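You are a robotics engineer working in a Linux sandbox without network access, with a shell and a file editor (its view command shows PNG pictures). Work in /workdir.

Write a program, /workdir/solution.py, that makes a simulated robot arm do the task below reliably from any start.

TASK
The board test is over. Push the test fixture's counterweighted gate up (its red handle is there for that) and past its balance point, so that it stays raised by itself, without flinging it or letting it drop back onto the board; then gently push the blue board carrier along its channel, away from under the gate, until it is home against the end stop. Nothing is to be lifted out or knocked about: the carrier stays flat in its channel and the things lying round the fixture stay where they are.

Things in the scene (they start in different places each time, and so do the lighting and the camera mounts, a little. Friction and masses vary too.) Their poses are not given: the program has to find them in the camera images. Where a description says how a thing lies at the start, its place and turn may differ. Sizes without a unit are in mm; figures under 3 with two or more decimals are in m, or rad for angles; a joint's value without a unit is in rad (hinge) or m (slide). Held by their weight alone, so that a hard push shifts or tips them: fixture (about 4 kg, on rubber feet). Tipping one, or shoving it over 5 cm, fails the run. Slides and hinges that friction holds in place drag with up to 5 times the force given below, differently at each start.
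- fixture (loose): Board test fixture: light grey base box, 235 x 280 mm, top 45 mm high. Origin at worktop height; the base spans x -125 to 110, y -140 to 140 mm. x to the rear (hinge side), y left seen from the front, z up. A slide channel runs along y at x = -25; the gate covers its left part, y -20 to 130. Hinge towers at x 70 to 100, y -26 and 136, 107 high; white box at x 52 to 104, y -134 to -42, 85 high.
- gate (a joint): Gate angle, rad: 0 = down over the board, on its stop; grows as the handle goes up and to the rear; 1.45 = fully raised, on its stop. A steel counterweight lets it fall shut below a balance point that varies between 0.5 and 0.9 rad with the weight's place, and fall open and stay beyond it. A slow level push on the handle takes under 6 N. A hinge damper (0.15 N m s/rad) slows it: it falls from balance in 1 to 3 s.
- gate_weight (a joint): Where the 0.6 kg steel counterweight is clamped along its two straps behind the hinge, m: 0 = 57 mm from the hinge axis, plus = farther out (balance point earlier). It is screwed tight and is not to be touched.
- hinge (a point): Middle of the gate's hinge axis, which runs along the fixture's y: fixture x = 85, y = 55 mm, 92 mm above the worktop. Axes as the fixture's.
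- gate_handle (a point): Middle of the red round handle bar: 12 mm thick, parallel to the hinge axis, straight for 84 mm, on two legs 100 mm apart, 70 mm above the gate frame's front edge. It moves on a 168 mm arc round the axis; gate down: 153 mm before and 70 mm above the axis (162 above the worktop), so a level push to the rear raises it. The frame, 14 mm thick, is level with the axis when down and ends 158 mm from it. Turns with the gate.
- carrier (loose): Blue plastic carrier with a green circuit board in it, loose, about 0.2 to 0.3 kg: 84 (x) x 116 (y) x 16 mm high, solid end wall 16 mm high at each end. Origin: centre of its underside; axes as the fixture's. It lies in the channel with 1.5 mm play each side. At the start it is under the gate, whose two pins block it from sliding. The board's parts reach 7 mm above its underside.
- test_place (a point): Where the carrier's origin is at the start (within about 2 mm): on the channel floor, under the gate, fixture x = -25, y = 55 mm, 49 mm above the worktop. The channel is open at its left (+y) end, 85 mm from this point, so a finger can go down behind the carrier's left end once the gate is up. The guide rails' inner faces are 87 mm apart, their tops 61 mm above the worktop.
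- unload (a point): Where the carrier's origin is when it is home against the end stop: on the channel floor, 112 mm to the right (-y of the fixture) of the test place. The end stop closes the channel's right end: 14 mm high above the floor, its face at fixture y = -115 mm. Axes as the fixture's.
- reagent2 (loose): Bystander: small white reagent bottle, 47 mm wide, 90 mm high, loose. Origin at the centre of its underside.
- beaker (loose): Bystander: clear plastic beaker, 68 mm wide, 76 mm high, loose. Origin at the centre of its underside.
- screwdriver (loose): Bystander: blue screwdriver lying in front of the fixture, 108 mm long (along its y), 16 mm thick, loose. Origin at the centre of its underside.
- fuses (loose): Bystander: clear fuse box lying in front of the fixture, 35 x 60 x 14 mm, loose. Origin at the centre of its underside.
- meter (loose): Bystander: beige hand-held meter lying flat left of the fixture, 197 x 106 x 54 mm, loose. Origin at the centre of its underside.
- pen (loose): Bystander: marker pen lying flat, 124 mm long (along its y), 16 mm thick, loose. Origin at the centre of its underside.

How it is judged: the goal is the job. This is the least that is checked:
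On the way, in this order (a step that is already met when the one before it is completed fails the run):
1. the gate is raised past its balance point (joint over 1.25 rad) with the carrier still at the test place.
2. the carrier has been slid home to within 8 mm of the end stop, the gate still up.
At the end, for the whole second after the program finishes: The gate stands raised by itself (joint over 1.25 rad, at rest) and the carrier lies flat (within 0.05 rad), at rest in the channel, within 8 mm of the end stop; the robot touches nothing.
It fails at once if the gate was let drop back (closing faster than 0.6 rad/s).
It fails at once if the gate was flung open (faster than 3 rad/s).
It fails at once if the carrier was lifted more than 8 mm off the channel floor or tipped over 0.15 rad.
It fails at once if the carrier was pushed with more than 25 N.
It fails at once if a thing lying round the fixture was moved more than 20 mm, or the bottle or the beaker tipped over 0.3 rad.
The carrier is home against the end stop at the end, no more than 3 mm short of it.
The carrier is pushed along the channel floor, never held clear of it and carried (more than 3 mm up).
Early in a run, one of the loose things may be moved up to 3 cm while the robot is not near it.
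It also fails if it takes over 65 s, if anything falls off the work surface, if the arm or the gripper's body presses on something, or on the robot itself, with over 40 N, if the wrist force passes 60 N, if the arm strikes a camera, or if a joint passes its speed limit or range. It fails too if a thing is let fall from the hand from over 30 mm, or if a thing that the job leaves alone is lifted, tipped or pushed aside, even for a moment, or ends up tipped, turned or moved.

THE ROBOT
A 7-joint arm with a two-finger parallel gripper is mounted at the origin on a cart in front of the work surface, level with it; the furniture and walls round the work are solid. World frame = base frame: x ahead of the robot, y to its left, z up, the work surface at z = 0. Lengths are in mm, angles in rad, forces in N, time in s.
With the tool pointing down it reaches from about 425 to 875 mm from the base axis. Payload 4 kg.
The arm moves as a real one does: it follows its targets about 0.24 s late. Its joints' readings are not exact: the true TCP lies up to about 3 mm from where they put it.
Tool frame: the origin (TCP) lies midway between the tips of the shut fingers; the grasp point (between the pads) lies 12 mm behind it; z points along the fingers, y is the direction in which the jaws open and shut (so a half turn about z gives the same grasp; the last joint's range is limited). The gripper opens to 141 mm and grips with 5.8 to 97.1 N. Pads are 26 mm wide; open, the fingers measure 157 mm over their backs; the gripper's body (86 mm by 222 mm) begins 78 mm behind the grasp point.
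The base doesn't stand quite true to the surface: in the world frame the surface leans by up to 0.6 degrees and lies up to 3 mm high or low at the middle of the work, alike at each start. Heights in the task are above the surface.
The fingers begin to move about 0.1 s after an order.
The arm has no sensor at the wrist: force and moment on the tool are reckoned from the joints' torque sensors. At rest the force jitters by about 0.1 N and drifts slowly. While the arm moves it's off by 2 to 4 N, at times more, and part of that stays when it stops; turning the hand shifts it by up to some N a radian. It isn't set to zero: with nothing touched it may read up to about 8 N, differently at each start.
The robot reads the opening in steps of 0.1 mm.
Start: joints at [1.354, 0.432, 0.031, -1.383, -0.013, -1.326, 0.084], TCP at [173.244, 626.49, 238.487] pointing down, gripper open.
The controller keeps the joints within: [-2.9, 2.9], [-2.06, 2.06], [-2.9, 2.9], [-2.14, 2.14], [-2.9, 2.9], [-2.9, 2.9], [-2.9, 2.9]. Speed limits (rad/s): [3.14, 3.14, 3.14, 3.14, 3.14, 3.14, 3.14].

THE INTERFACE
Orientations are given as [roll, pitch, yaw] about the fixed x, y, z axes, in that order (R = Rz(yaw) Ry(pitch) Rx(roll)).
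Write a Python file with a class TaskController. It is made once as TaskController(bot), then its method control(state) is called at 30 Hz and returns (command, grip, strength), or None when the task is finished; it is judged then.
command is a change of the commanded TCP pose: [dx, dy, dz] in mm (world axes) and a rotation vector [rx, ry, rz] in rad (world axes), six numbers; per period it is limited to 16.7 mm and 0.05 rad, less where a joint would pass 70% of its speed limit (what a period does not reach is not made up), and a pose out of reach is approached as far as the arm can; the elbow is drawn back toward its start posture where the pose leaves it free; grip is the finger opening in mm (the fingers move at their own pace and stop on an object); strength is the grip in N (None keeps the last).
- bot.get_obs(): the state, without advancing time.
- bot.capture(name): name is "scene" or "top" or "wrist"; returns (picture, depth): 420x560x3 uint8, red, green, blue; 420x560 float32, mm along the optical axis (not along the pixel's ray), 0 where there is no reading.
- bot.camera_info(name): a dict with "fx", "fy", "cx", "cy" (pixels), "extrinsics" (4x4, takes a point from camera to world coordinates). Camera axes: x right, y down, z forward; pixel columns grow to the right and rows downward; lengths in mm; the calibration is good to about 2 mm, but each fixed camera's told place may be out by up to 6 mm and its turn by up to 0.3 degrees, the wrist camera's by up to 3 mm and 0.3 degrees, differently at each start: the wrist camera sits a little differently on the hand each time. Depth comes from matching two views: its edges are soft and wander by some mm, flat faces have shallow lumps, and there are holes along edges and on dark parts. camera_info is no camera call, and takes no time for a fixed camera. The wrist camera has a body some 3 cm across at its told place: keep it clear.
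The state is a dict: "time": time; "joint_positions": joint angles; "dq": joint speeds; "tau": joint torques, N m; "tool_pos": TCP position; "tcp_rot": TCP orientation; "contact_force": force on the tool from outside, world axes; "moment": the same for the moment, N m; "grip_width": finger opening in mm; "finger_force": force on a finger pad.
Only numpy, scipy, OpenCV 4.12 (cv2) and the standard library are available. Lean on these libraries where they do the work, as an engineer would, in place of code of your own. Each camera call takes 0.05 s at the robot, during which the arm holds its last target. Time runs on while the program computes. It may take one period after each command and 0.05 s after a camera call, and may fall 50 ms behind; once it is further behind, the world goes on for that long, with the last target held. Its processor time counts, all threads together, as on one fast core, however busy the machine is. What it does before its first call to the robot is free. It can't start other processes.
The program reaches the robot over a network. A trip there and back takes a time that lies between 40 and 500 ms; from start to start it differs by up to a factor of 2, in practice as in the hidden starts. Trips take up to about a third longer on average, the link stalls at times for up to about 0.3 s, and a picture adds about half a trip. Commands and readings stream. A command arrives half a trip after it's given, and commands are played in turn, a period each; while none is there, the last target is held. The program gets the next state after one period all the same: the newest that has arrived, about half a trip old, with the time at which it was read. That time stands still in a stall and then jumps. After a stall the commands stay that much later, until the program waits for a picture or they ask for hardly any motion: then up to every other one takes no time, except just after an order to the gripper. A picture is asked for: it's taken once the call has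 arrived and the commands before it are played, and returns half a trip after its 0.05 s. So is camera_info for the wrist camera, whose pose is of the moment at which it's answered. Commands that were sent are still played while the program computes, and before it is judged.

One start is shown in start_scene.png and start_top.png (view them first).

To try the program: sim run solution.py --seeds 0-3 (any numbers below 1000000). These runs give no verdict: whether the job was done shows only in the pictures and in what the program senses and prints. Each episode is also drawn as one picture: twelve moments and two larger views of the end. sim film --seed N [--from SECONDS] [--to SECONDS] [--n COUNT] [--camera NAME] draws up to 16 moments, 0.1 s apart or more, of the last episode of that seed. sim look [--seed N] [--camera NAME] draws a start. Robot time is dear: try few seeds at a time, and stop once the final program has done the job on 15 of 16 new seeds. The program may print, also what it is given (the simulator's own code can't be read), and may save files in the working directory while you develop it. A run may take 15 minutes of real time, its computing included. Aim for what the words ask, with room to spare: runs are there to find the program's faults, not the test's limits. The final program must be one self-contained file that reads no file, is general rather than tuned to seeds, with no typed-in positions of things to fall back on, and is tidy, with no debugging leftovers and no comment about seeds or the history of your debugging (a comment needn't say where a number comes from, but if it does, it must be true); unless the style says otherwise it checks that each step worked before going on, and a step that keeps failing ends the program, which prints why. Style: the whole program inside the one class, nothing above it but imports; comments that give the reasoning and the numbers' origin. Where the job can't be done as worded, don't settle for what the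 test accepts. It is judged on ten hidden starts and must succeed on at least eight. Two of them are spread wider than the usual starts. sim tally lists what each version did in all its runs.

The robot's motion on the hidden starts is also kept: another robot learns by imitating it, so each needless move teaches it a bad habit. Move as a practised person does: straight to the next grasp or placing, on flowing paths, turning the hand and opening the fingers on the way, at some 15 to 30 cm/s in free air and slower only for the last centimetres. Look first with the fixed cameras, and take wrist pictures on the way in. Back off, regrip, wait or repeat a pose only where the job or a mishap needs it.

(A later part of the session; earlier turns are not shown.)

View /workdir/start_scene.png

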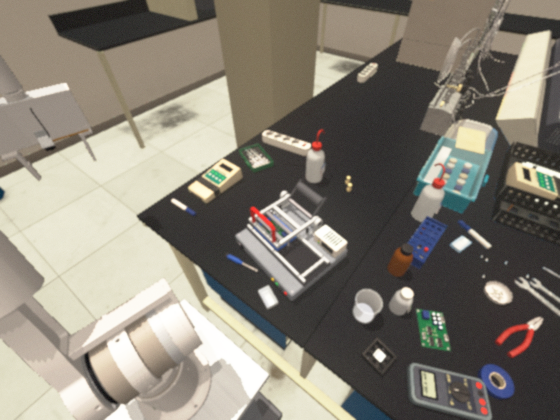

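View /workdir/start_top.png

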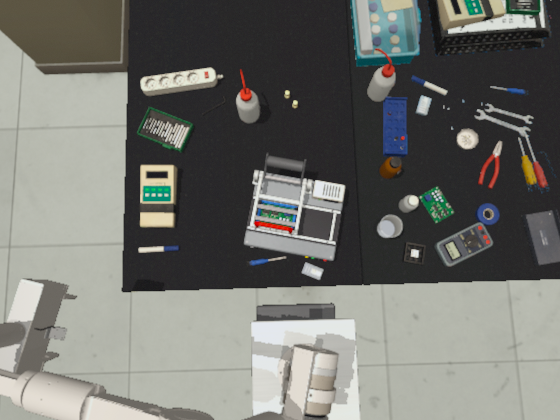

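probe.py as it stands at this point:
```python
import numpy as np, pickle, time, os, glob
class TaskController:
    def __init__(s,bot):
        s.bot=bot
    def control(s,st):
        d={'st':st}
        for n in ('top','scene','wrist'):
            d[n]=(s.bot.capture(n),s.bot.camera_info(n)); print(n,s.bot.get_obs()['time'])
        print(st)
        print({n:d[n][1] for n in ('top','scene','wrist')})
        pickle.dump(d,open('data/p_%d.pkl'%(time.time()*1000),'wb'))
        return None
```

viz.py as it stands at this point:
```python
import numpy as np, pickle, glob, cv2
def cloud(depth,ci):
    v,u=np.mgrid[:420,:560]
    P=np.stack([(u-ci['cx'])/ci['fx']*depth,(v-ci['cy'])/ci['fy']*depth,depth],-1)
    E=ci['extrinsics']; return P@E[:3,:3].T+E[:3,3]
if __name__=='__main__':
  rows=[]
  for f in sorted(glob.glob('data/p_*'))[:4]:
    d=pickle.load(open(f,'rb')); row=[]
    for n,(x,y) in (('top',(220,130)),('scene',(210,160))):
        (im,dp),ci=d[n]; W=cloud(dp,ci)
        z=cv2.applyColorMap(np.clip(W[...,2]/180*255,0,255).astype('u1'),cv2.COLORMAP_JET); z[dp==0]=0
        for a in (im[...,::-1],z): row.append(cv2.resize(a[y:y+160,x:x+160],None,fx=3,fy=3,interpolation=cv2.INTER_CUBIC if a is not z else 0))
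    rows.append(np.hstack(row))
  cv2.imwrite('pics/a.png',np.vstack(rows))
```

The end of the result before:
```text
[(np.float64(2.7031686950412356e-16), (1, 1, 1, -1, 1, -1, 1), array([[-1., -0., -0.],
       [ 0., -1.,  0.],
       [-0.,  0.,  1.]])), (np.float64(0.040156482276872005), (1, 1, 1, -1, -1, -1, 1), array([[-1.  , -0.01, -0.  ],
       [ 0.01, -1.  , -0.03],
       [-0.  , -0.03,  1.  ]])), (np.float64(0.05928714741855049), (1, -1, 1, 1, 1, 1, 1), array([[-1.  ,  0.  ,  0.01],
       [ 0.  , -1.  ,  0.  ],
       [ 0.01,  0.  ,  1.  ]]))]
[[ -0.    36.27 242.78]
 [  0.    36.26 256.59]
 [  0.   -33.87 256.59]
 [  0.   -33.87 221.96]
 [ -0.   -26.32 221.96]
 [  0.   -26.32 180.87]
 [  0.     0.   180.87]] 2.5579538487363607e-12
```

```bash
cd /workdir; cat > probe.py <<'E'
import numpy as np, pickle, time
class TaskController:
    def __init__(s,bot):
        s.bot=bot
    def control(s,st):
        d={'st':st}
        for n in ('top','scene'):
            d[n]=(s.bot.capture(n),s.bot.camera_info(n))
        f='data/p_%d.pkl'%(time.time()*1e6); print(f, s.bot.get_obs()['time'])
        pickle.dump(d,open(f,'wb'))
        return None
E
sim run probe.py --seeds 4-19 | grep -E "seed|data" | paste - - ; cat > v6.py <<'E'
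from viz import *
ims=[pickle.load(open(f,'rb'))['top'][0][0][60:330,110:440,::-1] for f in sorted(glob.glob('data/p_*'))]
cv2.imwrite('pics/a.png',np.vstack([np.hstack(ims[i:i+5]) for i in range(0,20,5)]))
E
python3 v6.py
```

View /workdir/pics/a.png

```text
seed 4: ran (1.77 s)	    data/p_1799214548112952.pkl 0.425
seed 5: ran (1.85 s)	    data/p_1799214548172790.pkl 0.5
seed 6: ran (1.65 s)	    data/p_1799214548254588.pkl 0.3083
seed 7: ran (1.67 s)	    data/p_1799214548623903.pkl 0.3167
seed 8: ran (1.67 s)	    data/p_1799214554808619.pkl 0.3333
seed 9: ran (1.71 s)	    data/p_1799214555295228.pkl 0.3667
seed 10: ran (1.63 s)	    data/p_1799214555210330.pkl 0.3
seed 11: ran (1.65 s)	    data/p_1799214554955856.pkl 0.3167
seed 12: ran (1.6 s)	    data/p_1799214560642666.pkl 0.275
seed 13: ran (1.73 s)	    data/p_1799214561842091.pkl 0.3833
seed 14: ran (1.65 s)	    data/p_1799214561068049.pkl 0.3167
seed 15: ran (1.61 s)	    data/p_1799214562733996.pkl 0.275
seed 16: ran (1.65 s)	    data/p_1799214568027995.pkl 0.3083
seed 17: ran (1.73 s)	    data/p_1799214567792754.pkl 0.3833
seed 18: ran (1.6 s)	    data/p_1799214568233841.pkl 0.2667
seed 19: ran (1.72 s)	    data/p_1799214569408340.pkl 0.3917
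```

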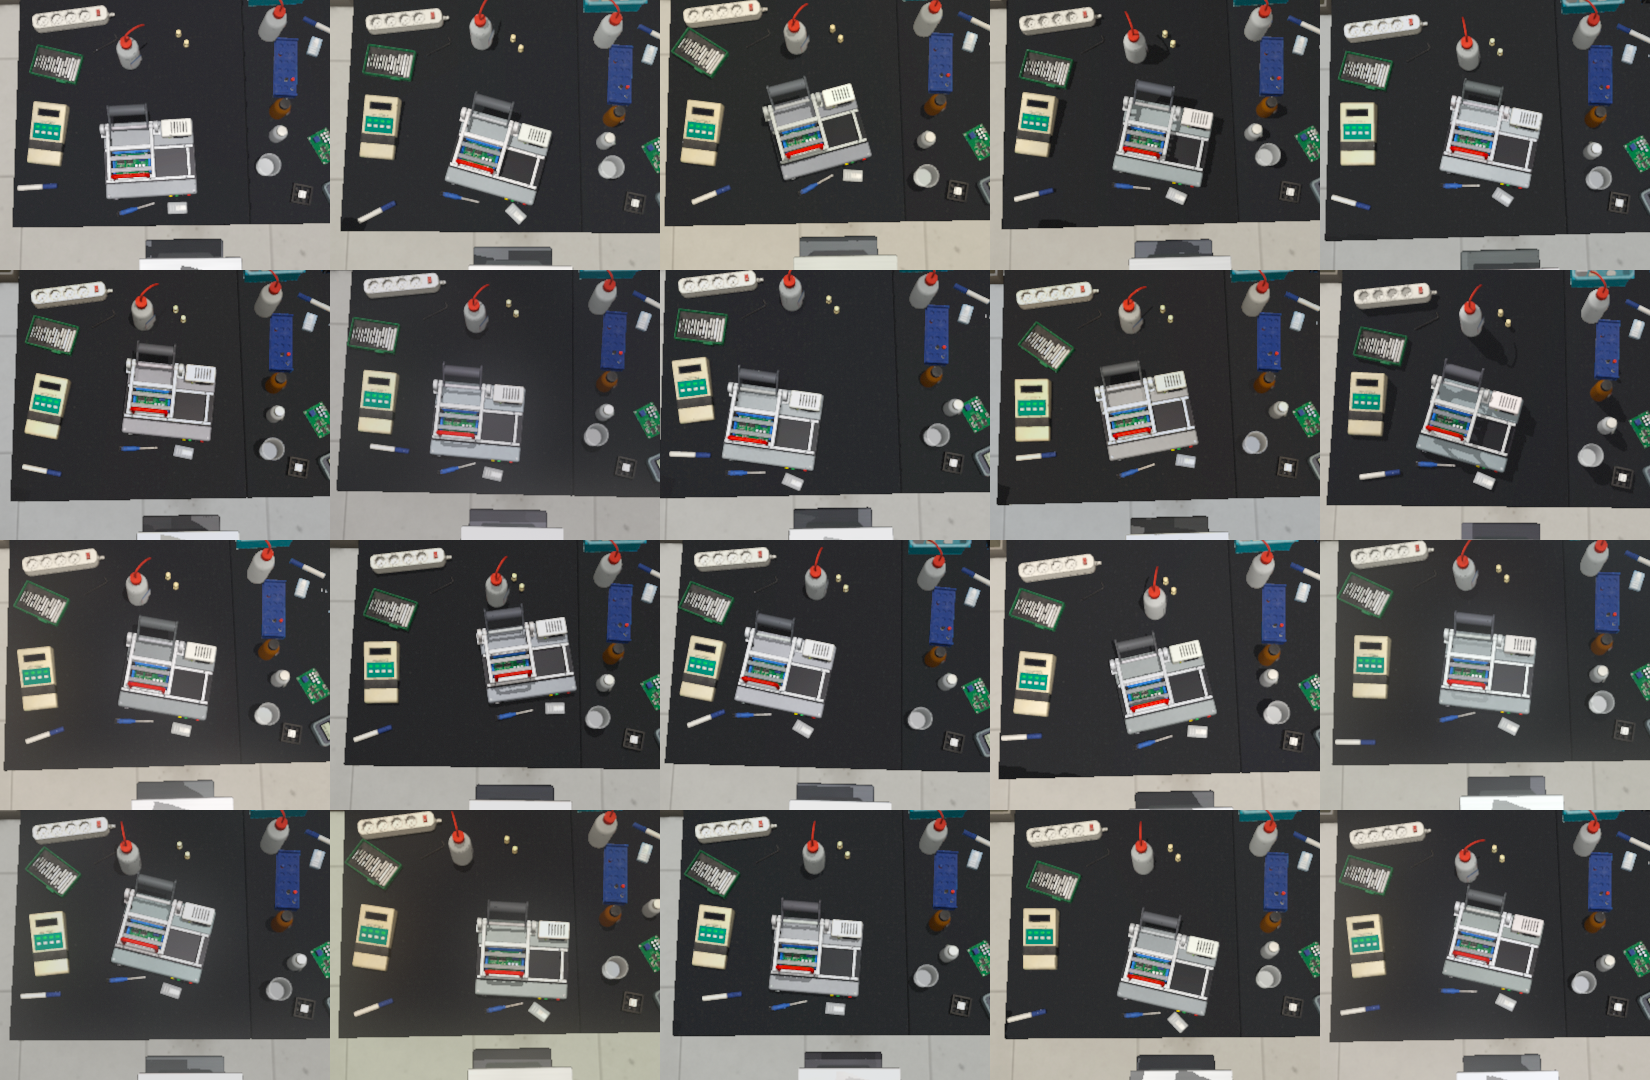

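```bash
cd /workdir; cat > solution.py <<'E'
import cv2
import numpy as np
from scipy.interpolate import CubicHermiteSpline
from scipy.ndimage import map_coordinates
from scipy.optimize import least_squares
from scipy.spatial.transform import Rotation


class TaskController:
    """Raises the fixture's gate and slides the carrier home, both with the shut fingers.

    The job is one generator that yields a command per period. Paths are laid out in the
    fixture's frame (mm; x to the rear, y to the left), which is found by fitting a box model of
    the fixture to depth pictures. The jaws' direction stays along the fixture's y throughout,
    so that the hand's narrow side faces the gate. A hand pose is [x, y, z, lean, yaw] in the
    world; a positive lean tips the wrist toward the fixture's rear.
    """

    class Failure(Exception):
        """A step went wrong in a way that trying again will not mend."""

    PERIOD = 1 / 30

    # The commanded pose at the start, from the task sheet. The reading lies 5 mm below it,
    # because the arm sags until it first moves, so the reading can't serve as the datum.
    START_TCP = np.array([173.244, 626.49, 238.487])

    # Arm lengths, fitted to joint and TCP readings. At the elbow's limit (2.14 rad) the wrist
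    # is 466 mm from the shoulder; the paths keep 6 mm more.
    SHOULDER = np.array([0.0, 0.0, 242.8])
    WRIST_TO_TCP = 361.7
    MIN_WRIST_DISTANCE = 472.0

    # Shut fingers: half the pads' width (task sheet), and half their thickness over both backs
    # near the tip (157 mm over the backs less 141 mm of opening, plus a little taper).
    FINGER_HALF_WIDTH = 13.0
    FINGER_HALF_THICKNESS = 8.5

    # Fixture, from the task sheet.
    HINGE = np.array([85.0, 55.0, 92.0])
    HANDLE_DOWN = np.array([-68.0, 55.0, 162.0])
    HANDLE_RADIUS = 6.0
    GATE_OPEN = 1.45
    FLOOR_Z = 49.0
    STOP_Y = -115.0
    CARRIER_LENGTH = 116.0
    CARRIER_START_Y = 55.0

    # Model boxes (x0, x1, y0, y1, z0, z1): task sheet sizes, with the widths of the bars and
    # rails read off wrist camera point clouds.
    BODY_BOXES = (
        (-400, 400, -400, 400, -50, 0),     # worktop
        (-125, 110, -140, 140, 0, 45),      # base
        (-68.5, 18.5, -140, 140, 0, 49),    # channel floor
        (-78.5, -68.5, -137, 137, 0, 61),   # rails
        (18.5, 28.5, -137, 137, 0, 61),
        (-68.5, 18.5, -124, -115, 0, 63),   # end stop
        (52, 104, -134, -42, 0, 85),        # white box
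        (70, 100, -32, -20, 0, 105),        # hinge towers, their rounded tops averaged
        (70, 100, 130, 142, 0, 105),
    )
    GATE_BOXES = (                          # as they lie with the gate down
        (-73, 95, -16, -6, 85, 99),         # frame sides
        (-73, 95, 116, 126, 85, 99),
        (-73, -62, -16, 126, 85, 99),       # frame front and cross bars
        (16, 28, -16, 126, 85, 99),
        (-50, -38, -16, 126, 85, 93),
        (-14, -2, -16, 126, 85, 93),
        (-73.5, -62.5, 2, 108, 156.5, 167.5),   # handle and its legs
        (-73.5, -62.5, -0.5, 10.5, 99, 162),
        (-73.5, -62.5, 99.5, 110.5, 99, 162),
    )
    GRID_CORNER = np.array([-170.0, -180.0, -30.0])
    GRID_SHAPE = (171, 181, 116)
    GRID_STEP = 2.0

    # Gate stroke: gate angle, how far the fingertip reaches below the handle's middle, speed.
    # The pads grip the handle, and a finger that slid down it would lock the gate, so the tip
    # starts deep and creeps up the handle all the way: friction then helps to lift. From about
    # 0.6 rad the tip is also outside the 158 mm circle of the frame, which may run ahead by
    # itself. The negative angle is a run-up along the same arc that leaves 9 mm of air for
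    # errors; 1.15 rad is well past the latest balance point (0.9 rad).
    GATE_STROKE = ((-0.15, 19, 60), (0.0, 20, 60), (0.2, 17, 90), (0.45, 13, 120),
                   (0.7, 10, 130), (0.95, 8, 120), (1.15, 7, 90))
    GATE_FORCE_LIMIT = 22.0     # N; the gate takes under 6, the fixture weighs about 40
    GATE_UP = 1.38              # rad; only from here on is there room for the hand

    # Carrier push. The line lies 18 mm in front of the channel's middle and the hand leans to
    # the front where reach allows: the wrist camera, 67 mm to the rear of the fingers and
    # level with the top of the raised gate, then clears the gate's pegs (x = 41) and frame.
    # The tip runs 7 mm above the floor, about half way up the 16 mm end wall.
    PUSH_X = -43.0
    PUSH_Z = FLOOR_Z + 7.0
    PUSH_LEAN = -0.08
    CREEP_SPEED = 7.0           # mm/s; the arm gives about 3 N per mm and answers 0.5 s late
    CREEP_ZONE = 4.0            # mm before the expected stop: the wrist camera's error
    HOME_TOLERANCE = 2.0        # mm; the job allows 3

    def __init__(self, bot):
        self.bot = bot
        self.body_field = self._distance_field(self.BODY_BOXES)
        self.gate_field = self._distance_field(self.GATE_BOXES)
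        self.shut_field = np.minimum(self.body_field, self.gate_field)
        self.state = None
        self.pose = None        # commanded hand pose
        self.velocity = np.zeros(5)
        self.mount = None       # wrist camera in the tool frame, 4x4
        self.origin = None      # fixture frame in the world
        self.axes = None
        self.job = self._job()

    def control(self, state):
        self.state = state
        try:
            return next(self.job), 0.0, 40.0
        except StopIteration:
            return None
        except self.Failure as reason:
            print(f"Stopped: {reason}")
            return None

    # ------------------------------------------------------------------ the job

    def _job(self):
        self._read_start()
        self._find_fixture()
        carrier_y = yield from self._raise_gate()
        yield from self._slide_carrier(carrier_y)

    def _raise_gate(self):
        """Leaves the gate up and the hand over the channel; returns the carrier's y."""
        for _ in range(2):
            # The look comes last thing before the handle, in case the fixture has been moved
            # since the first picture; the tip is still higher than any part of the fixture.
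            lean = self._lean_for([self._tip_at_handle(*self.GATE_STROKE[0][:2])], 0.0)
            yield from self._follow(self._travel_to((-112, 135, 185), lean, 90))
            points, _ = self._look("wrist")
            self._refit(points, self.shut_field)

            stroke = [(self._tip_at_handle(angle, depth), speed)
                      for angle, depth, speed in self.GATE_STROKE]
            lean = self._lean_for([tip for tip, _ in stroke], 0.0)
            # Swoop in from the left, and leave up and back over the frame's top (z = 250).
            path = self._lay([((-105, 88, 135), 130)] + stroke + [((66, 60, 269), 70)], lean)
            rest = self.state["contact_force"]
            jammed = yield from self._follow(path, lambda: self._force(rest) > self.GATE_FORCE_LIMIT)
            if jammed:
                yield from self._ease_off()
                raise self.Failure("the gate resists far more than it should")
            yield from self._follow(self._lay(
                [((25, 80, 274), 190), ((-30, 115, 245), 190), ((self.PUSH_X, 131, 185), 70)],
                self._push_lean()))

            angle, carrier_y = yield from self._await_gate()
            if angle > self.GATE_UP:
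                print(f"Gate up at {angle:.2f} rad, carrier at y = {carrier_y:.1f} mm.")
                return carrier_y
            if angle > 0.1:
                raise self.Failure(f"the gate hangs at {angle:.2f} rad")
            print("The gate is still down; pushing again.")
        raise self.Failure("the gate would not stay up")

    def _await_gate(self):
        """Gate angle and carrier's y, once the gate is at either stop or has had 3 s to get there."""
        for _ in range(6):
            points, colours = self._look("wrist")
            self._refit(points, self.body_field)
            angle = self._gate_angle(points)
            if not 0.1 < angle <= self.GATE_UP:
                break
            yield from self._hold(0.3)
        return angle, self._carrier_y(points, colours)

    def _slide_carrier(self, carrier_y):
        """Pushes until the end stop is felt, lets go, and checks the result in a picture."""
        reach = self.CARRIER_LENGTH / 2 + self.FINGER_HALF_THICKNESS
        home_y = self.STOP_Y + self.CARRIER_LENGTH / 2
        for _ in range(3):
            felt = yield from self._push(carrier_y + reach, home_y + reach)
            # Back off level before rising: the pads' friction could lift the carrier's end.
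            y = self._to_fixture(self.pose[:3])[1]
            self.velocity[:] = 0
            yield from self._follow(self._lay(
                [((self.PUSH_X, y + 9, self.PUSH_Z + 0.5), 70),
                 ((self.PUSH_X, y + 18, self.PUSH_Z + 25), 130),
                 ((self.PUSH_X, y + 20, self.PUSH_Z + 70), 0)], self.pose[3]))
            points, colours = self._look("wrist")
            self._refit(points, self.body_field)
            carrier_y = self._carrier_y(points, colours)
            gap = carrier_y - home_y
            if self._gate_angle(points) < self.GATE_UP:
                raise self.Failure("the gate is no longer up")
            if gap < self.HOME_TOLERANCE:
                print(f"Carrier home: gap {gap:.1f} mm, end stop {'felt' if felt else 'not felt'}.")
                return
            print(f"The carrier is {gap:.1f} mm short; pushing again.")
        raise self.Failure("the carrier does not go home")

    def _push(self, touch_y, stop_y):
        """One push, with the fingers' y at the carrier and at the stop. True if the stop was felt."""
        x, z, lean = self.PUSH_X, self.PUSH_Z, self._push_lean()
        descent = [((x, touch_y + 12, z + 45), 170), ((x, touch_y + 10, z + 8), 70),
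                   ((x, touch_y + 3, z), 35)]
        rest = self.state["contact_force"]
        if (yield from self._follow(self._lay(descent, lean), lambda: self._force(rest) > 12)):
            yield from self._ease_off()
            raise self.Failure("the fingers met something on the way down to the channel")

        creep_y = stop_y + self.CREEP_ZONE
        slide = [((x, y, z), speed) for y, speed in
                 ((touch_y - 5, 35), (touch_y - 30, 85), (creep_y + 30, 85), (creep_y + 4, 20))
                 if touch_y - creep_y > 70]
        slide += [((x, min(creep_y, touch_y + 1), z), self.CREEP_SPEED),
                  ((x, stop_y - 7, z), self.CREEP_SPEED)]
        return (yield from self._follow(self._lay(slide, lean), lambda: self.state["finger_force"] > 3.0))

    # ------------------------------------------------------------------ geometry

    def _to_world(self, points):
        return self.axes.apply(points) + self.origin

    def _to_fixture(self, points):
        return self.axes.apply(points - self.origin, inverse=True)

    def _swing(self, points, angle):
        """Points turned with the gate by the angle."""
        return Rotation.from_euler("y", angle).apply(points - self.HINGE) + self.HINGE

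    def _tip_at_handle(self, angle, depth):
        offset = (self.HANDLE_RADIUS + self.FINGER_HALF_WIDTH, 0, depth)
        return self._swing(self.HANDLE_DOWN, angle) - offset

    def _yaw(self):
        return self.axes.as_euler("xyz")[2]

    @staticmethod
    def _orientation(lean, yaw):
        return Rotation.from_euler("xyz", [np.pi, lean, yaw])

    def _lean_for(self, tips, wanted):
        """The lean nearest the wanted one at which the elbow need not fold past its limit."""
        from_shoulder = self._to_world(np.array(tips, float)) - self.SHOULDER
        for lean in np.arange(wanted, 0.3, 0.005):
            wrists = from_shoulder - self._orientation(lean, self._yaw()).apply([0, 0, self.WRIST_TO_TCP])
            if np.linalg.norm(wrists, axis=1).min() >= self.MIN_WRIST_DISTANCE:
                return lean
        raise self.Failure("the fixture stands too close to the robot")

    def _push_lean(self):
        return self._lean_for([(self.PUSH_X, y, self.PUSH_Z) for y in (0, 65, 130)], self.PUSH_LEAN)

    # ------------------------------------------------------------------ motion

    def _lay(self, tips_and_speeds, lean):
        """Waypoints (hand pose, speed) for fingertip places in the fixture's frame."""
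        return [(np.r_[self._to_world(np.array(tip, float)), lean, self._yaw()], speed)
                for tip, speed in tips_and_speeds]

    def _travel_to(self, tip, lean, arrival_speed):
        """A straight run at up to 290 mm/s, the hand turning on the way."""
        (goal, _), = self._lay([(tip, 0)], lean)
        step = goal - self.pose
        cruise = min(290.0, max(arrival_speed, np.linalg.norm(step[:3])))
        return [(self.pose + 0.12 * step, cruise), (self.pose + 0.85 * step, cruise),
                (goal, arrival_speed)]

    def _follow(self, waypoints, interrupt=lambda: False):
        """Flows through the waypoints from the present pose and velocity. True if interrupted."""
        poses = np.array([self.pose] + [pose for pose, _ in waypoints])
        speeds = np.array([np.linalg.norm(self.velocity[:3])] + [speed for _, speed in waypoints])
        chords = np.diff(poses, axis=0)
        lengths = np.maximum(np.linalg.norm(chords[:, :3], axis=1), 1e-3)
        headings = chords / lengths[:, None]
        # Each inner tangent is that of a parabola through the waypoint and its two neighbours.
        share = (lengths[1:] / (lengths[1:] + lengths[:-1]))[:, None]
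        tangents = np.vstack([share * headings[:-1] + (1 - share) * headings[1:], headings[-1]])
        times = np.r_[0, np.cumsum(2 * lengths / (speeds[:-1] + speeds[1:]))]
        curve = CubicHermiteSpline(times, poses, np.vstack([self.velocity, tangents * speeds[1:, None]]))
        for time in np.linspace(0, times[-1], max(1, round(times[-1] / self.PERIOD)) + 1)[1:]:
            if interrupt():
                return True
            pose = curve(time)
            turn = self._orientation(*pose[3:]) * self._orientation(*self.pose[3:]).inv()
            command = np.r_[pose[:3] - self.pose[:3], turn.as_rotvec()]
            self.pose, self.velocity = pose, curve(time, 1)
            yield command
        return False

    def _hold(self, seconds):
        self.velocity = np.zeros(5)
        for _ in range(round(seconds / self.PERIOD)):
            yield np.zeros(6)

    def _ease_off(self):
        """Takes the target, which runs ahead of the arm, back to where the hand is."""
        self.velocity = np.zeros(5)
        yield from self._follow([(np.r_[self.state["tool_pos"], self.pose[3:]], 300)])

    def _force(self, rest):
        return np.linalg.norm(self.state["contact_force"] - rest)

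    # ------------------------------------------------------------------ vision

    @staticmethod
    def _tool_matrix(state):
        matrix = np.eye(4)
        matrix[:3, :3] = Rotation.from_euler("xyz", state["tcp_rot"]).as_matrix()
        matrix[:3, 3] = state["tool_pos"]
        return matrix

    def _read_start(self):
        """The commanded pose, and the wrist camera's mount, read while the arm is at rest."""
        self.pose = np.r_[self.START_TCP, 0.0, self.state["tcp_rot"][2]]
        self.wrist_info = self.bot.camera_info("wrist")
        self.mount = np.linalg.inv(self._tool_matrix(self.bot.get_obs())) @ self.wrist_info["extrinsics"]

    def _look(self, camera):
        """World points and their colours from one picture."""
        picture, depth = self.bot.capture(camera)
        if camera == "wrist":
            info = self.wrist_info
            extrinsics = self._tool_matrix(self.bot.get_obs()) @ self.mount
        else:
            info = self.bot.camera_info(camera)
            extrinsics = info["extrinsics"]
        rows, columns = np.nonzero(depth > 0)
        z = depth[rows, columns]
        points = np.column_stack([(columns - info["cx"]) / info["fx"] * z,
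                                  (rows - info["cy"]) / info["fy"] * z, z])
        return points @ extrinsics[:3, :3].T + extrinsics[:3, 3], picture[rows, columns].astype(np.float32)

    def _distance_field(self, boxes):
        """Signed distance to a union of boxes, on the model's grid."""
        grid = np.ix_(*[corner + self.GRID_STEP * np.arange(count, dtype=np.float32)
                        for corner, count in zip(self.GRID_CORNER, self.GRID_SHAPE)])
        field = np.full(self.GRID_SHAPE, np.inf, np.float32)
        for box in boxes:
            x, y, z = [np.maximum(low - axis, axis - high)
                       for axis, low, high in zip(grid, box[::2], box[1::2])]
            outside = np.sqrt(sum(np.maximum(d, 0) ** 2 for d in (x, y, z)))
            field = np.minimum(field, outside + np.minimum(np.maximum(np.maximum(x, y), z), 0))
        return field

    def _distance(self, field, points):
        index = (points - self.GRID_CORNER).T / self.GRID_STEP
        return map_coordinates(field, index, order=1, cval=50.0)

    @staticmethod
    def _thin(points, count):
        return points[np.linspace(0, len(points) - 1, min(count, len(points))).astype(int)]

    def _find_fixture(self):
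        """First fix, from a fixed camera.

        Bottle caps are red too, so each red patch at the handle's height is tried as the handle,
        at every heading, and the try that explains the most of the depth round it wins.
        """
        for camera in ("top", "scene"):
            points, colours = self._look(camera)
            red = (colours[:, 0] > 1.7 * colours[:, 1:].max(axis=1)) & (colours[:, 0] > 45)
            patch = points[red & (np.abs(points[:, 2] - self.HANDLE_DOWN[2]) < 25)
                           & (np.abs(points[:, :2]).max(axis=1) < 1000)]
            cells = ((patch[:, :2] + 1000) / 10).astype(int)
            plan = np.zeros((200, 200), np.uint8)
            plan[tuple(cells.T)] = 1
            labels = cv2.connectedComponents(cv2.dilate(plan, np.ones((2, 2), np.uint8)))[1][tuple(cells.T)]
            raised = points[(points[:, 2] > 30) & (points[:, 2] < 180)]
            best = 0
            for label in np.flatnonzero(np.bincount(labels) >= 15):
                handle = np.r_[patch[labels == label, :2].mean(axis=0), self.HANDLE_DOWN[2]]
                near = raised[np.abs(raised - handle).max(axis=1) < 270] - handle
                sample = self._thin(near, 400)
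                for yaw in np.arange(-np.pi, np.pi, 0.1):
                    axes = Rotation.from_euler("z", yaw)
                    local = axes.apply(sample, inverse=True) + self.HANDLE_DOWN
                    score = len(near) * np.mean(np.abs(self._distance(self.shut_field, local)) < 7)
                    if score > best:
                        best, self.axes, self.origin = score, axes, handle - axes.apply(self.HANDLE_DOWN)
            if best and self._fit(points, self.shut_field, (6.0,)) > 0.6:
                return
        raise self.Failure("neither fixed camera shows the fixture with its gate down")

    def _fit(self, points, field, scales):
        """Moves the fixture frame onto the points, at ever finer outlier scales (mm).

        Returns the share of the points on the fixture that the model then explains.
        """
        for scale in scales:
            local = self._to_fixture(points[::7])
            margin = 5 * scale
            local = local[(np.abs(local[:, 0] + 7) < 118 + margin) & (np.abs(local[:, 1]) < 140 + margin)
                          & (local[:, 2] > 15) & (local[:, 2] < 180)]
            if len(local) < 200:
                return 0.0
            local = self._thin(local, 2000)

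            # Turns are scaled by 150 mm, the fixture's radius, to weigh like the shifts.
            def residuals(change):
                return self._distance(field, Rotation.from_rotvec(change[3:] / 150).apply(local - change[:3], inverse=True))

            def jacobian(change):
                here = residuals(change)
                return np.column_stack([(residuals(change + step) - here) / 0.2 for step in 0.2 * np.eye(6)])

            fit = least_squares(residuals, np.zeros(6), jacobian, loss="cauchy", f_scale=scale,
                                x_scale=5.0, ftol=1e-3, max_nfev=12)
            self.origin = self._to_world(fit.x[:3])
            self.axes = self.axes * Rotation.from_rotvec(fit.x[3:] / 150)
        return np.mean(np.abs(fit.fun) < 3 * scale)

    def _refit(self, points, field):
        share = self._fit(points, field, (6.0, 1.5))
        if share < 0.45:
            raise self.Failure("the wrist picture does not match the fixture")

    def _gate_angle(self, points):
        """The angle at which the gate's model meets the most points above the base."""
        local = self._to_fixture(points[::5])
        radius = np.hypot(local[:, 0] - self.HINGE[0], local[:, 2] - self.HINGE[2])
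        local = self._thin(local[(local[:, 2] > 80) & (radius > 40) & (radius < 180)
                                 & (np.abs(local[:, 1] - self.HINGE[1]) < 75)], 400)
        angles = np.arange(0, self.GATE_OPEN + 0.05, 0.025)
        scores = [np.exp(-(self._distance(self.gate_field, self._swing(local, -angle)) / 2) ** 2).sum()
                  for angle in angles]
        if max(scores) < 20:
            raise self.Failure("the gate is not to be seen")
        return angles[np.argmax(scores)]

    def _carrier_y(self, points, colours):
        blue = (colours[:, 2] > 1.7 * colours[:, 0]) & (colours[:, 2] > 1.25 * colours[:, 1]) & (colours[:, 2] > 40)
        local = self._to_fixture(points[blue])
        local = local[(np.abs(local[:, 0] + 25) < 44) & (np.abs(local[:, 1]) < 140) & (np.abs(local[:, 2] - 63) < 5)]
        if len(local) < 100:
            raise self.Failure("the carrier is not to be seen in its channel")
        return np.percentile(local[:, 1], [1, 99]).mean()
E
cat > off.py <<'E'
import pickle,glob,time,numpy as np
from solution import TaskController as T
np.set_printoptions(precision=2,suppress=True,linewidth=200)
class B:
    def capture(s,n): return s.d[s.force or n][0]
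    def camera_info(s,n): return s.d[s.force or n][1]
b=B(); t=time.time(); c=T(b); print(time.time()-t)
for f in sorted(glob.glob('data/p_*')):
    b.d=pickle.load(open(f,'rb')); o=[]
    for b.force in ('top','scene'):
        t=time.process_time(); c._find_fixture(); t=time.process_time()-t
        sh=c._fit(c._look('top')[0],c.shut_field,(6.,))
        o+=[c.origin,c.axes.as_euler('xyz').round(2),round(sh,2),round(t,3)]
    print(*o,'r %.0f'%np.linalg.norm(c._to_world([-43,5,56])[:2]),'lean %.3f %.3f'%(c._push_lean(),c._lean_for([c._tip_at_handle(-.15,19)],0)))
E
OMP_NUM_THREADS=1 OPENBLAS_NUM_THREADS=1 python3 off.py
```

```text
0.9076051712036133
[469.88 117.98  -2.2 ] [-0.   -0.    0.05] 0.93 0.112 [467.45 121.18  -2.98] [-0.01 -0.01  0.04] 0.94 0.107 r 442 lean 0.000 0.010
[496.83  70.41  -1.15] [-0.   -0.02 -0.27] 0.93 0.099 [488.02  65.13   1.07] [ 0.    0.   -0.28] 0.94 0.108 r 455 lean -0.045 0.000
[537.5   88.82  -3.21] [ 0.   -0.    0.24] 0.93 0.108 [543.62  79.4   -4.41] [ 0.   -0.    0.24] 0.93 0.102 r 506 lean -0.080 0.000
[524.84  42.03   4.37] [ 0.01 -0.02 -0.22] 0.93 0.11 [516.95  43.9   -5.3 ] [ 0.   -0.01 -0.24] 0.95 0.11 r 480 lean -0.080 0.000
[545.07  39.46  -5.39] [ 0.   -0.01 -0.24] 0.93 0.102 [542.83  34.58  -0.12] [-0.   -0.   -0.24] 0.94 0.098 r 505 lean -0.080 0.000
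[569.88  52.03  -3.07] [ 0.01 -0.   -0.11] 0.93 0.101 [571.38  50.05  -3.07] [-0.   -0.   -0.12] 0.94 0.1 r 533 lean -0.080 0.000
[488.7  114.17   2.5 ] [ 0.01 -0.01 -0.08] 0.93 0.097 [488.08 114.59   2.01] [-0.   -0.01 -0.08] 0.94 0.096 r 462 lean -0.065 0.000
[475.53 205.01   0.45] [ 0.01 -0.01 -0.16] 0.93 0.109 [469.74 202.46  -6.26] [-0.   -0.01 -0.16] 0.94 0.106 r 479 lean -0.080 0.000
[522.54  85.18   2.62] [ 0.01 -0.01  0.15] 0.93 0.099 [528.6   82.43  -2.47] [-0.   -0.01  0.15] 0.94 0.099 r 491 lean -0.080 0.000
[504.97 118.07  -0.53] [ 0.   -0.01 -0.26] 0.93 0.095 [506.05 113.38  -5.05] [-0.   -0.   -0.27] 0.94 0.098 r 483 lean -0.080 0.000
[542.62  36.94  -1.4 ] [ 0.02 -0.01 -0.21] 0.93 0.098 [541.08  34.96   2.22] [ 0.   -0.   -0.21] 0.94 0.097 r 502 lean -0.080 0.000
[603.86 -12.23   2.48] [-0.   -0.01  0.15] 0.92 0.096 [592.22 -12.38  -0.09] [ 0.   -0.    0.14] 0.93 0.1 r 549 lean -0.080 0.000
[557.02 190.85  -2.92] [ 0.01 -0.01 -0.18] 0.93 0.101 [553.38 179.78  -3.43] [-0.01 -0.01 -0.19] 0.93 0.098 r 547 lean -0.080 0.000
[526.87  50.88   4.52] [ 0.02 -0.01  0.19] 0.93 0.106 [527.23  47.9   -2.39] [ 0.   -0.01  0.2 ] 0.94 0.1 r 486 lean -0.080 0.000
[547.8   66.75   1.02] [ 0.01 -0.01 -0.14] 0.93 0.097 [539.07  63.3    0.1 ] [-0.   -0.01 -0.15] 0.93 0.101 r 503 lean -0.080 0.000
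[577.12  83.     4.89] [ 0.01 -0.01 -0.27] 0.93 0.1 [575.57  71.49  -2.58] [ 0.   -0.01 -0.27] 0.94 0.1 r 542 lean -0.080 0.000
[487.5  -10.08   1.36] [ 0.   -0.01 -0.07] 0.93 0.1 [493.45 -12.57  -0.94] [-0.   -0.   -0.08] 0.94 0.096 r 451 lean -0.030 0.010
[506.81  98.64   1.1 ] [-0.01 -0.01 -0.09] 0.93 0.1 [510.53 102.79  -3.4 ] [-0.   -0.01 -0.09] 0.94 0.101 r 481 lean -0.080 0.000
[476.22  43.21  -9.11] [ 0.01 -0.02 -0.23] 0.93 0.1 [473.67  31.81  -4.17] [ 0.01 -0.01 -0.24] 0.95 0.102 r 435 lean 0.020 0.010
[549.18  41.83  -1.39] [ 0.   -0.01 -0.25] 0.93 0.092 [539.77  34.11  -6.18] [-0.   -0.   -0.25] 0.95 0.096 r 502 lean -0.080 0.000
```

```bash
cd /workdir; cat > dbg_tail.py <<'E'

_Base=TaskController
class TaskController(_Base):
    def __init__(s,bot):
        super().__init__(bot); s.log=[]; s.pics=[]; s.fits=[]
        cap=bot.capture
        class W:
            get_obs=staticmethod(bot.get_obs); camera_info=staticmethod(bot.camera_info)
            def capture(_,n):
                r=cap(n); s.pics.append((n,r,bot.get_obs(),len(s.log))); return r
        s.bot=W()
    def _fit(s,p,f,sc):
        r=super()._fit(p,f,sc); s.fits.append((len(s.log),s.origin.copy(),s.axes.as_rotvec()))
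        print('fit t=%.2f'%s.state['time'],s.origin.round(1),s.axes.as_euler('xyz').round(3),round(r,2)); return r
    def control(s,st):
        r=super().control(st)
        s.log.append((st,s.pose.copy(),s._to_fixture(s.pose[:3]),s._to_fixture(st['tool_pos'])))
        if r is None:
            import pickle,time
            f='data/r_%d.pkl'%(time.time()*1e6); print(f); pickle.dump((s.log,s.pics,s.fits,s.mount,s.wrist_info),open(f,'wb'))
        return r
E
cat > show.py <<'E'
import pickle,sys,glob,numpy as np
np.set_printoptions(precision=1,suppress=True,linewidth=200)
f=sys.argv[1] if sys.argv[1][0]=='d' else sorted(glob.glob('data/r_*'))[int(sys.argv[1])]
log,pics,fits,_,_=pickle.load(open(f,'rb')); k=int(sys.argv[2]); t0,t1=map(float,sys.argv[3:5])
for i,(st,p,c,a) in list(enumerate(log))[::k]:
    if t0<=st['time']<=t1: print(i,'%.2f'%st['time'],c,a,st['contact_force'],'%.2f q4 %.2f'%(st['finger_force'],st['joint_positions'][3]))
print([(p[0],p[3],round(p[2]['time'],2)) for p in pics])
E
cat solution.py dbg_tail.py > dev.py; sim run dev.py --seeds 2 --film; python3 show.py -1 3 2.3 99
```

```text
seed 2: ran (17.91 s, 0.16 s of it while the program computed)
  peaks (forces smoothed over 0.04 s; joint_speed as a share of its limit): {'wrist_N': 40.12, 'joint_speed': 0.15}
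  printed:
    fit t=0.00 [524.9  42.    3.1] [ 0.009 -0.016 -0.236] 0.94
    fit t=2.54 [510.6  22.9  -5.3] [-0.009 -0.001 -0.278] 0.85
    fit t=7.63 [510.9  41.4 -13.4] [-0.006  0.001 -0.233] 0.77
    Gate up at 1.45 rad, carrier at y = 56.0 mm.
    fit t=10.85 [ 5.119e+02  3.980e+01 -5.000e-01] [-0.003  0.005 -0.235] 0.62
    The carrier is 112.8 mm short; pushing again.
    fit t=16.27 [512.9  40.2  -0.6] [-0.009  0.003 -0.241] 0.68
    Carrier home: gap 0.0 mm, end stop felt.
    data/r_1799214872138829.pkl
seed 2 drawn, picture: /workdir/pics/film_22_2.png
1 run
57 2.33 [-127.7  150.2  187.3] [-197.3  219.9  198.1] [-1.  -1.3 -5.2] 0.00 q4 -1.80
60 2.44 [-117.1  139.9  185.7] [-175.   198.4  196.4] [-2. -1. -5.] 0.00 q4 -1.80
63 2.54 [-109.6  147.   193.8] [-156.6  190.7  203.6] [-2.2 -1.4 -4.8] 0.00 q4 -1.80
66 2.84 [-105.5  140.8  190. ] [-119.2  153.6  196.6] [-1.6 -2.2 -5.6] 0.00 q4 -1.80
69 2.95 [-103.8  134.2  183.5] [-115.7  150.   194.7] [-1.9 -0.7 -4.9] 0.00 q4 -1.80
72 3.04 [-103.8  127.1  175.1] [-113.   147.9  193.6] [-2.7 -1.5 -3.9] 0.00 q4 -1.80
75 3.15 [-104.8  119.5  165.5] [-108.5  145.   192.6] [-1.5 -0.8 -3.3] 0.00 q4 -1.80
78 3.25 [-106.   111.3  155.6] [-104.6  140.9  189.1] [-1.  -1.1 -3.3] 0.00 q4 -1.81
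81 3.33 [-106.6  102.2  146.1] [-103.9  135.7  184. ] [-0.6 -0.5 -3.3] 0.00 q4 -1.82
84 3.43 [-105.8   92.3  137.9] [-103.7  127.5  174.9] [-1.9 -1.1 -3.7] 0.00 q4 -1.85
87 3.54 [-103.5   81.6  131.1] [-104.1  118.4  164.8] [-1.3 -0.8 -3.7] 0.00 q4 -1.87
90 3.65 [-101.    71.   124.8] [-105.   109.4  154.7] [-1.6 -0.7 -4.4] 0.00 q4 -1.90
93 3.75 [-98.6  62.  120.2] [-105.2  100.6  146.3] [-2.6 -0.7 -2.8] 0.00 q4 -1.92
96 3.85 [-96.5  56.1 118.8] [-104.6   91.5  138.4] [-0.7 -0.8 -2.9] 0.00 q4 -1.94
99 3.94 [-94.5  54.1 121.5] [-103.3   83.   131.9] [-1.6 -0.3 -4.5] 0.00 q4 -1.95
102 4.05 [-92.5  53.8 126.7] [-100.9   72.3  125.7] [-0.8 -1.3 -4. ] 0.00 q4 -1.97
105 4.14 [-90.3  54.3 133.2] [-98.6  64.1 122.6] [-1.7 -2.1 -4.3] 0.00 q4 -1.98
108 4.24 [-88.   54.9 139.6] [-97.3  58.6 121.9] [-1.7 -0.5 -3.7] 0.00 q4 -1.98
111 4.33 [-85.5  55.  145.3] [-96.   55.9 121.9] [-0.  -1.  -5.1] 0.00 q4 -1.98
114 4.45 [-82.7  55.  151.4] [-95.2  54.  125.8] [-1.4  0.3 -5.3] 0.00 q4 -1.97
117 4.52 [-79.4  55.  158. ] [-93.2  54.1 129.9] [-2.4 -1.  -3.9] 0.00 q4 -1.96
120 4.65 [-75.6  55.  165. ] [-89.   54.2 138.6] [-2.9 -2.4 -6.6] 0.62 q4 -1.95
123 4.73 [-71.2  55.  172.3] [-87.   54.2 143.8] [-2.4 -1.  -6.3] 0.52 q4 -1.94
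126 4.73 [-66.   55.  179.9] [-87.   54.2 143.8] [-2.4 -1.  -6.3] 0.52 q4 -1.94
129 4.94 [-60.1  55.  188. ] [-79.5  54.7 157.8] [-3.  -2.7 -5.2] 0.56 q4 -1.91
132 5.05 [-53.3  55.  196.2] [-76.2  54.8 163.2] [-3.1 -1.9 -6.2] 0.33 q4 -1.90
135 5.14 [-45.6  55.  204.5] [-74.   54.9 167.3] [-3.  -2.1 -5.8] 0.38 q4 -1.89
138 5.22 [-36.9  55.  212.6] [-71.3  55.3 172. ] [-3.2 -2.  -6.1] 0.39 q4 -1.88
141 5.35 [-27.3  55.  220.4] [-65.6  55.9 180.6] [-4.7 -1.3 -5.3] 0.38 q4 -1.85
144 5.45 [-16.9  55.  227.6] [-59.8  56.5 188.4] [-3.1 -1.6 -7.2] 0.35 q4 -1.83
147 5.53 [ -5.8  55.  234.2] [-54.2  56.7 195.7] [-3.1 -1.  -6.2] 0.35 q4 -1.81
150 5.65 [  5.8  55.  239.8] [-44.7  56.3 206.3] [-2.6 -0.8 -5.4] 0.33 q4 -1.78
153 5.75 [ 17.6  55.  244.4] [-36.   56.1 213.9] [-3.9 -0.5 -5.9] 0.35 q4 -1.76
156 5.84 [ 29.4  55.  248. ] [-27.2  55.8 220.4] [-3.2 -0.7 -5.5] 0.34 q4 -1.73
159 5.94 [ 41.5  54.8 250.1] [-16.9  55.5 227.3] [-2.1 -0.1 -4.8] 0.23 q4 -1.70
162 6.05 [ 54.4  54.3 249.8] [ -4.9  55.2 234.2] [-3.6 -0.9 -4.7] 0.15 q4 -1.66
165 6.14 [ 64.4  54.3 250.7] [  5.6  55.  239.4] [-1.6 -1.2 -5.1] 0.09 q4 -1.63
168 6.23 [ 67.9  55.8 256. ] [ 16.3  54.8 243.8] [-1.5 -1.6 -4.6] 0.03 q4 -1.61
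171 6.34 [ 66.9  58.4 264. ] [ 29.3  54.5 247.7] [-3.3 -1.  -4.8] 0.00 q4 -1.57
174 6.45 [ 65.3  60.8 271. ] [ 42.5  53.9 249.5] [-3.9 -1.  -4.7] 0.00 q4 -1.54
177 6.54 [ 57.4  64.9 274.6] [ 53.3  53.3 250.2] [-1.9 -0.8 -3.9] 0.00 q4 -1.52
180 6.63 [ 43.7  70.9 275.4] [ 62.2  51.6 252.3] [-1.8 -2.5 -4.3] 0.00 q4 -1.50
183 6.74 [ 27.4  78.7 274.3] [ 65.   54.8 257.5] [-0.6 -1.2 -5.1] 0.00 q4 -1.48
186 6.83 [ 10.8  88.1 271.2] [ 65.9  57.3 262.1] [-1.3 -2.9 -4. ] 0.00 q4 -1.47
189 6.92 [ -5.8  98.3 264.8] [ 64.1  60.2 266.3] [-1.  -3.1 -5.3] 0.00 q4 -1.47
192 7.05 [-20.5 108.1 255.4] [ 54.5  66.  272.4] [-0.6 -3.2 -4.6] 0.00 q4 -1.50
195 7.12 [-31.3 116.  243. ] [ 46.4  70.3 273.8] [-0.2 -2.  -3.8] 0.00 q4 -1.52
198 7.22 [-37.6 121.6 228.9] [ 29.4  77.9 273.7] [-1.3 -3.1 -5.2] 0.00 q4 -1.57
201 7.33 [-40.7 125.4 214.6] [ 12.7  87.9 270.7] [-1.  -1.8 -5.4] 0.00 q4 -1.61
204 7.45 [-41.8 127.9 201.3] [ -5.6 100.1 263.5] [-1.7 -2.1 -4.8] 0.00 q4 -1.65
207 7.55 [-42.3 129.8 190.4] [-19.9 111.3 254.1] [-3.3 -0.6 -2.8] 0.00 q4 -1.69
210 7.63 [-33.8 115.9 190.3] [-19.2 100.5 252.1] [-2.3 -1.5 -4.3] 0.00 q4 -1.71
213 8.12 [-35.3 118.4 182.7] [-32.8 114.1 198.3] [-2.3 -1.8 -2.9] 0.00 q4 -1.81
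216 8.22 [-36.7 121.3 173.7] [-32.8 114.6 195.2] [-2.  -2.3 -3.9] 0.00 q4 -1.81
219 8.32 [-38.2 124.5 163.5] [-32.9 115.  192.2] [-1.  -2.2 -3.8] 0.00 q4 -1.82
222 8.43 [-39.6 127.6 152.1] [-33.2 115.6 186.3] [-0.2 -2.  -3.2] 0.00 q4 -1.82
225 8.52 [-40.8 130.4 139.3] [-33.7 116.5 179.6] [-2.  -3.  -3.4] 0.00 q4 -1.83
228 8.62 [-41.9 132.7 125.2] [-35.9 120.9 170. ] [-2.3 -2.2 -2.8] 0.00 q4 -1.84
231 8.72 [-42.7 134.2 109.8] [-37.5 124.3 160.5] [-1.5 -2.6 -3.8] 0.00 q4 -1.86
234 8.82 [-43.2 134.7  93.4] [-39.2 127.8 148.2] [-1.3 -1.1 -2.7] 0.00 q4 -1.87
237 8.93 [-43.2 135.1  79.2] [-40.3 130.5 135.6] [-1.1 -1.6 -3.8] 0.00 q4 -1.88
240 9.01 [-43.1 134.2  68.5] [-41.  132.1 124. ] [-1.9 -2.1 -3.4] 0.00 q4 -1.90
243 9.12 [-43.  131.2  62.1] [-42.  133.7 107.5] [-1.3 -3.9 -4.6] 0.00 q4 -1.91
246 9.22 [-43.  127.4  58. ] [-42.6 134.6  93.5] [-1.5 -2.  -4.4] 0.00 q4 -1.93
249 9.30 [-43.  124.7  55.4] [-43.1 135.   84. ] [-2.2 -1.3 -3.8] 0.00 q4 -1.94
252 9.43 [-43.  121.2  55.4] [-43.8 134.1  71.5] [-1.4 -1.7 -3.2] 0.00 q4 -1.95
255 9.52 [-43.  117.4  56. ] [-43.9 132.   65.2] [-1.6 -1.9 -3.9] 0.00 q4 -1.96
258 9.61 [-43.  113.3  56. ] [-43.7 129.2  60.7] [-1.1 -0.8 -3. ] 0.38 q4 -1.96
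261 9.62 [-43.  114.9  55.7] [-43.7 129.1  60.4] [-3.9  2.5  7.3] 7.44 q4 -1.96
264 9.82 [-43.  119.2  55.8] [-43.6 129.2  59.8] [-11.3   6.7  33.3] 18.56 q4 -1.97
267 9.93 [-43.  124.6  58.3] [-43.6 129.1  59.8] [-11.4  10.2  32. ] 18.39 q4 -1.97
270 10.03 [-43.  128.1  67. ] [-43.6 129.1  59.8] [-11.   11.9  32.4] 18.35 q4 -1.97
273 10.12 [-43.  130.9  79.3] [-43.6 129.1  59.8] [-11.   11.6  32.7] 18.62 q4 -1.97
276 10.23 [-43.  133.4  91.3] [-43.6 129.2  59.9] [-8.8  5.2 26.8] 15.59 q4 -1.97
279 10.32 [-43.  134.7 101.6] [-43.7 129.3  60.3] [-2.   0.9  6.5] 5.64 q4 -1.97
282 10.42 [-43.  135.  110.2] [-45.1 128.5  61.5] [ 0.2 -1.3 -6.5] 0.00 q4 -1.97
285 10.53 [-43.  134.7 117. ] [-46.1 127.4  70.1] [-1.9 -2.  -5.6] 0.00 q4 -1.96
288 10.63 [-43.  134.1 122. ] [-43.3 129.4  83. ] [-0.6 -1.9 -5.9] 0.00 q4 -1.94
291 10.72 [-43.  133.5 125. ] [-43.  132.1  93.3] [-2.1 -1.9 -5.8] 0.00 q4 -1.93
294 10.82 [-43.  133.3 126. ] [-43.  133.7 103.2] [-2.7 -2.6 -5.6] 0.00 q4 -1.92
297 11.22 [-43.8 134.5 106.1] [-45.1 135.2 110.1] [-1.7 -1.5 -4.6] 0.00 q4 -1.90
300 11.32 [-42.1 134.2  90.2] [-45.1 134.9 111.4] [-1.7 -2.3 -4.5] 0.00 q4 -1.90
303 11.42 [-42.2 134.4  76.3] [-45.1 134.8 111.5] [-2.  -2.1 -4.7] 0.00 q4 -1.90
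306 11.52 [-42.9 133.4  66.4] [-43.  136.4 110.5] [-1.7 -1.4 -3.9] 0.00 q4 -1.90
309 11.62 [-43.  129.8  60.7] [-41.4 137.2 100.7] [-0.5 -0.7 -3.1] 0.00 q4 -1.91
312 11.71 [-43.  126.2  57. ] [-41.6 136.2  90.1] [-1.  -1.9 -3. ] 0.00 q4 -1.92
315 11.82 [-43.  123.4  55.1] [-42.1 133.8  76.6] [-1.7 -1.9 -4.2] 0.00 q4 -1.93
318 11.92 [-43.  119.6  55.7] [-42.4 131.3  68.7] [-1.1 -2.2 -3.3] 0.00 q4 -1.94
321 12.01 [-43.  115.8  56. ] [-42.5 128.5  62.9] [-1.  -1.9 -3.8] 0.00 q4 -1.95
324 12.12 [-43.  111.2  56. ] [-42.3 124.6  58.6] [-1.6  0.  -5.2] 0.00 q4 -1.96
327 12.22 [-43.  105.4  56. ] [-42.2 122.1  57. ] [-1.   0.2 -2.1] 0.76 q4 -1.96
330 12.31 [-43.   98.4  56. ] [-42.4 122.2  55.7] [ 1.3 -0.4 -3.6] 0.58 q4 -1.97
333 12.42 [-43.   90.2  56. ] [-44.4 119.6  54.4] [-1.1  0.5 -2.7] 0.98 q4 -1.97
336 12.52 [-43.   81.7  56. ] [-44.2 112.9  54.5] [-0.   0.3 -4.5] 0.58 q4 -1.98
339 12.61 [-43.   73.2  56. ] [-44.2 105.9  54.6] [-0.8 -0.2 -5.5] 0.38 q4 -1.98
342 12.71 [-43.   64.6  56. ] [-44.3  97.8  55.1] [-1.1  0.7 -4.6] 0.38 q4 -1.99
345 12.82 [-43.   56.1  56. ] [-44.   88.3  55.5] [-2.7  0.4 -5. ] 0.37 q4 -2.00
348 12.92 [-43.   47.5  56. ] [-43.5  81.   55.8] [-1.4 -0.8 -4.5] 0.37 q4 -2.01
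351 13.02 [-43.   39.2  56. ] [-43.2  72.7  55.9] [-1.4  0.7 -6.1] 0.37 q4 -2.02
354 13.12 [-43.  32.  56.] [-43.   64.3  56. ] [-2.1 -0.2 -5.1] 0.36 q4 -2.03
357 13.22 [-43.   26.2  56. ] [-42.9  55.9  56. ] [-1.2  0.  -5.2] 0.36 q4 -2.04
360 13.32 [-43.   21.6  56. ] [-42.9  46.9  56. ] [-1.  -0.7 -5.1] 0.35 q4 -2.04
363 13.43 [-43.   18.4  56. ] [-42.9  39.2  56. ] [-1.9 -0.7 -5.8] 0.35 q4 -2.05
366 13.52 [-43.   16.4  56. ] [-42.9  33.   56. ] [-1.9 -0.3 -4.7] 0.35 q4 -2.06
369 13.61 [-43.   14.9  56. ] [-42.9  27.7  56. ] [-0.6  0.3 -5.5] 0.36 q4 -2.06
372 13.71 [-43.   13.8  56. ] [-42.9  23.2  56. ] [-1.9 -0.8 -5.8] 0.37 q4 -2.07
375 13.82 [-43.  13.  56.] [-42.9  19.4  56. ] [-0.2 -0.6 -5.1] 0.38 q4 -2.07
378 13.93 [-43.   12.3  56. ] [-42.9  17.2  56. ] [-0.7 -0.2 -5.5] 0.40 q4 -2.07
381 14.01 [-43.   11.6  56. ] [-43.   15.7  56. ] [-1.8 -0.1 -6. ] 0.41 q4 -2.07
384 14.12 [-43.   10.9  56. ] [-43.   14.3  56. ] [-1.   0.9 -5.1] 0.42 q4 -2.07
387 14.22 [-43.   10.2  56. ] [-43.   13.3  56. ] [-0.6  0.8 -5. ] 0.43 q4 -2.07
390 14.32 [-43.    9.5  56. ] [-43.   12.5  56. ] [-0.8  1.2 -4.8] 0.44 q4 -2.07
393 14.41 [-43.    8.8  56. ] [-43.   11.9  56. ] [-0.7  0.8 -4.1] 0.45 q4 -2.07
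396 14.53 [-43.    8.1  56. ] [-43.  11.  56.] [-0.9  0.5 -4.8] 0.45 q4 -2.07
399 14.62 [-43.    7.4  56. ] [-43.   10.3  56. ] [-0.7  1.1 -4.4] 0.66 q4 -2.08
402 14.72 [-43.    6.7  56. ] [-42.7  10.2  56. ] [-0.1  1.5 -5.5] 0.92 q4 -2.08
405 14.82 [-43.   6.  56.] [-41.6  10.   56.1] [-1.8  0.4 -5.9] 0.86 q4 -2.08
408 14.92 [-43.    5.3  56. ] [-41.4   9.9  56.2] [-0.9  2.2 -5.8] 1.77 q4 -2.08
411 15.02 [-43.    4.6  56. ] [-41.4   9.8  56.3] [-0.2  4.3 -5.7] 2.67 q4 -2.08
414 15.11 [-43.    5.1  55.8] [-41.4   9.7  56.4] [-0.2  5.9 -5.7] 3.27 q4 -2.08
417 15.21 [-43.    8.7  55.6] [-41.4   9.7  56.5] [-0.1  6.7 -5.5] 3.79 q4 -2.08
420 15.31 [-43.   14.   56.8] [-41.4   9.7  56.6] [ 1.   7.8 -5.7] 4.27 q4 -2.08
423 15.43 [-43.   18.2  63.5] [-41.4   9.7  56.6] [ 1.3  7.8 -5.4] 4.25 q4 -2.08
426 15.52 [-43.  21.  75.] [-41.7   9.8  56.6] [ 0.3  5.3 -5.2] 2.76 q4 -2.08
429 15.62 [-43.   23.8  87.5] [-43.4  10.3  56.6] [-0.3  0.9 -6.5] 1.27 q4 -2.08
432 15.72 [-43.   25.5  98.4] [-46.5  10.4  58.9] [-3.  -2.3 -5.8] 0.01 q4 -2.07
435 15.82 [-43.   26.1 107.6] [-44.9  12.4  65.7] [-2.9 -0.2 -5.8] 0.00 q4 -2.06
438 15.90 [-43.  26. 115.] [-43.3  15.1  74.3] [-2.3 -1.8 -5. ] 0.00 q4 -2.05
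441 16.02 [-43.   25.5 120.5] [-42.9  20.7  87. ] [-1.8 -2.  -5.2] 0.00 q4 -2.04
444 16.12 [-43.   24.8 124.2] [-43.2  24.5  97.9] [-1.7 -1.8 -5.5] 0.00 q4 -2.02
447 16.23 [-43.   24.4 125.9] [-43.7  26.9 106.6] [-1.5 -2.8 -5.7] 0.00 q4 -2.01
[('top', 0, 0.38), ('wrist', 63, 2.73), ('wrist', 210, 7.96), ('wrist', 295, 11.13), ('wrist', 449, 16.51)]
```

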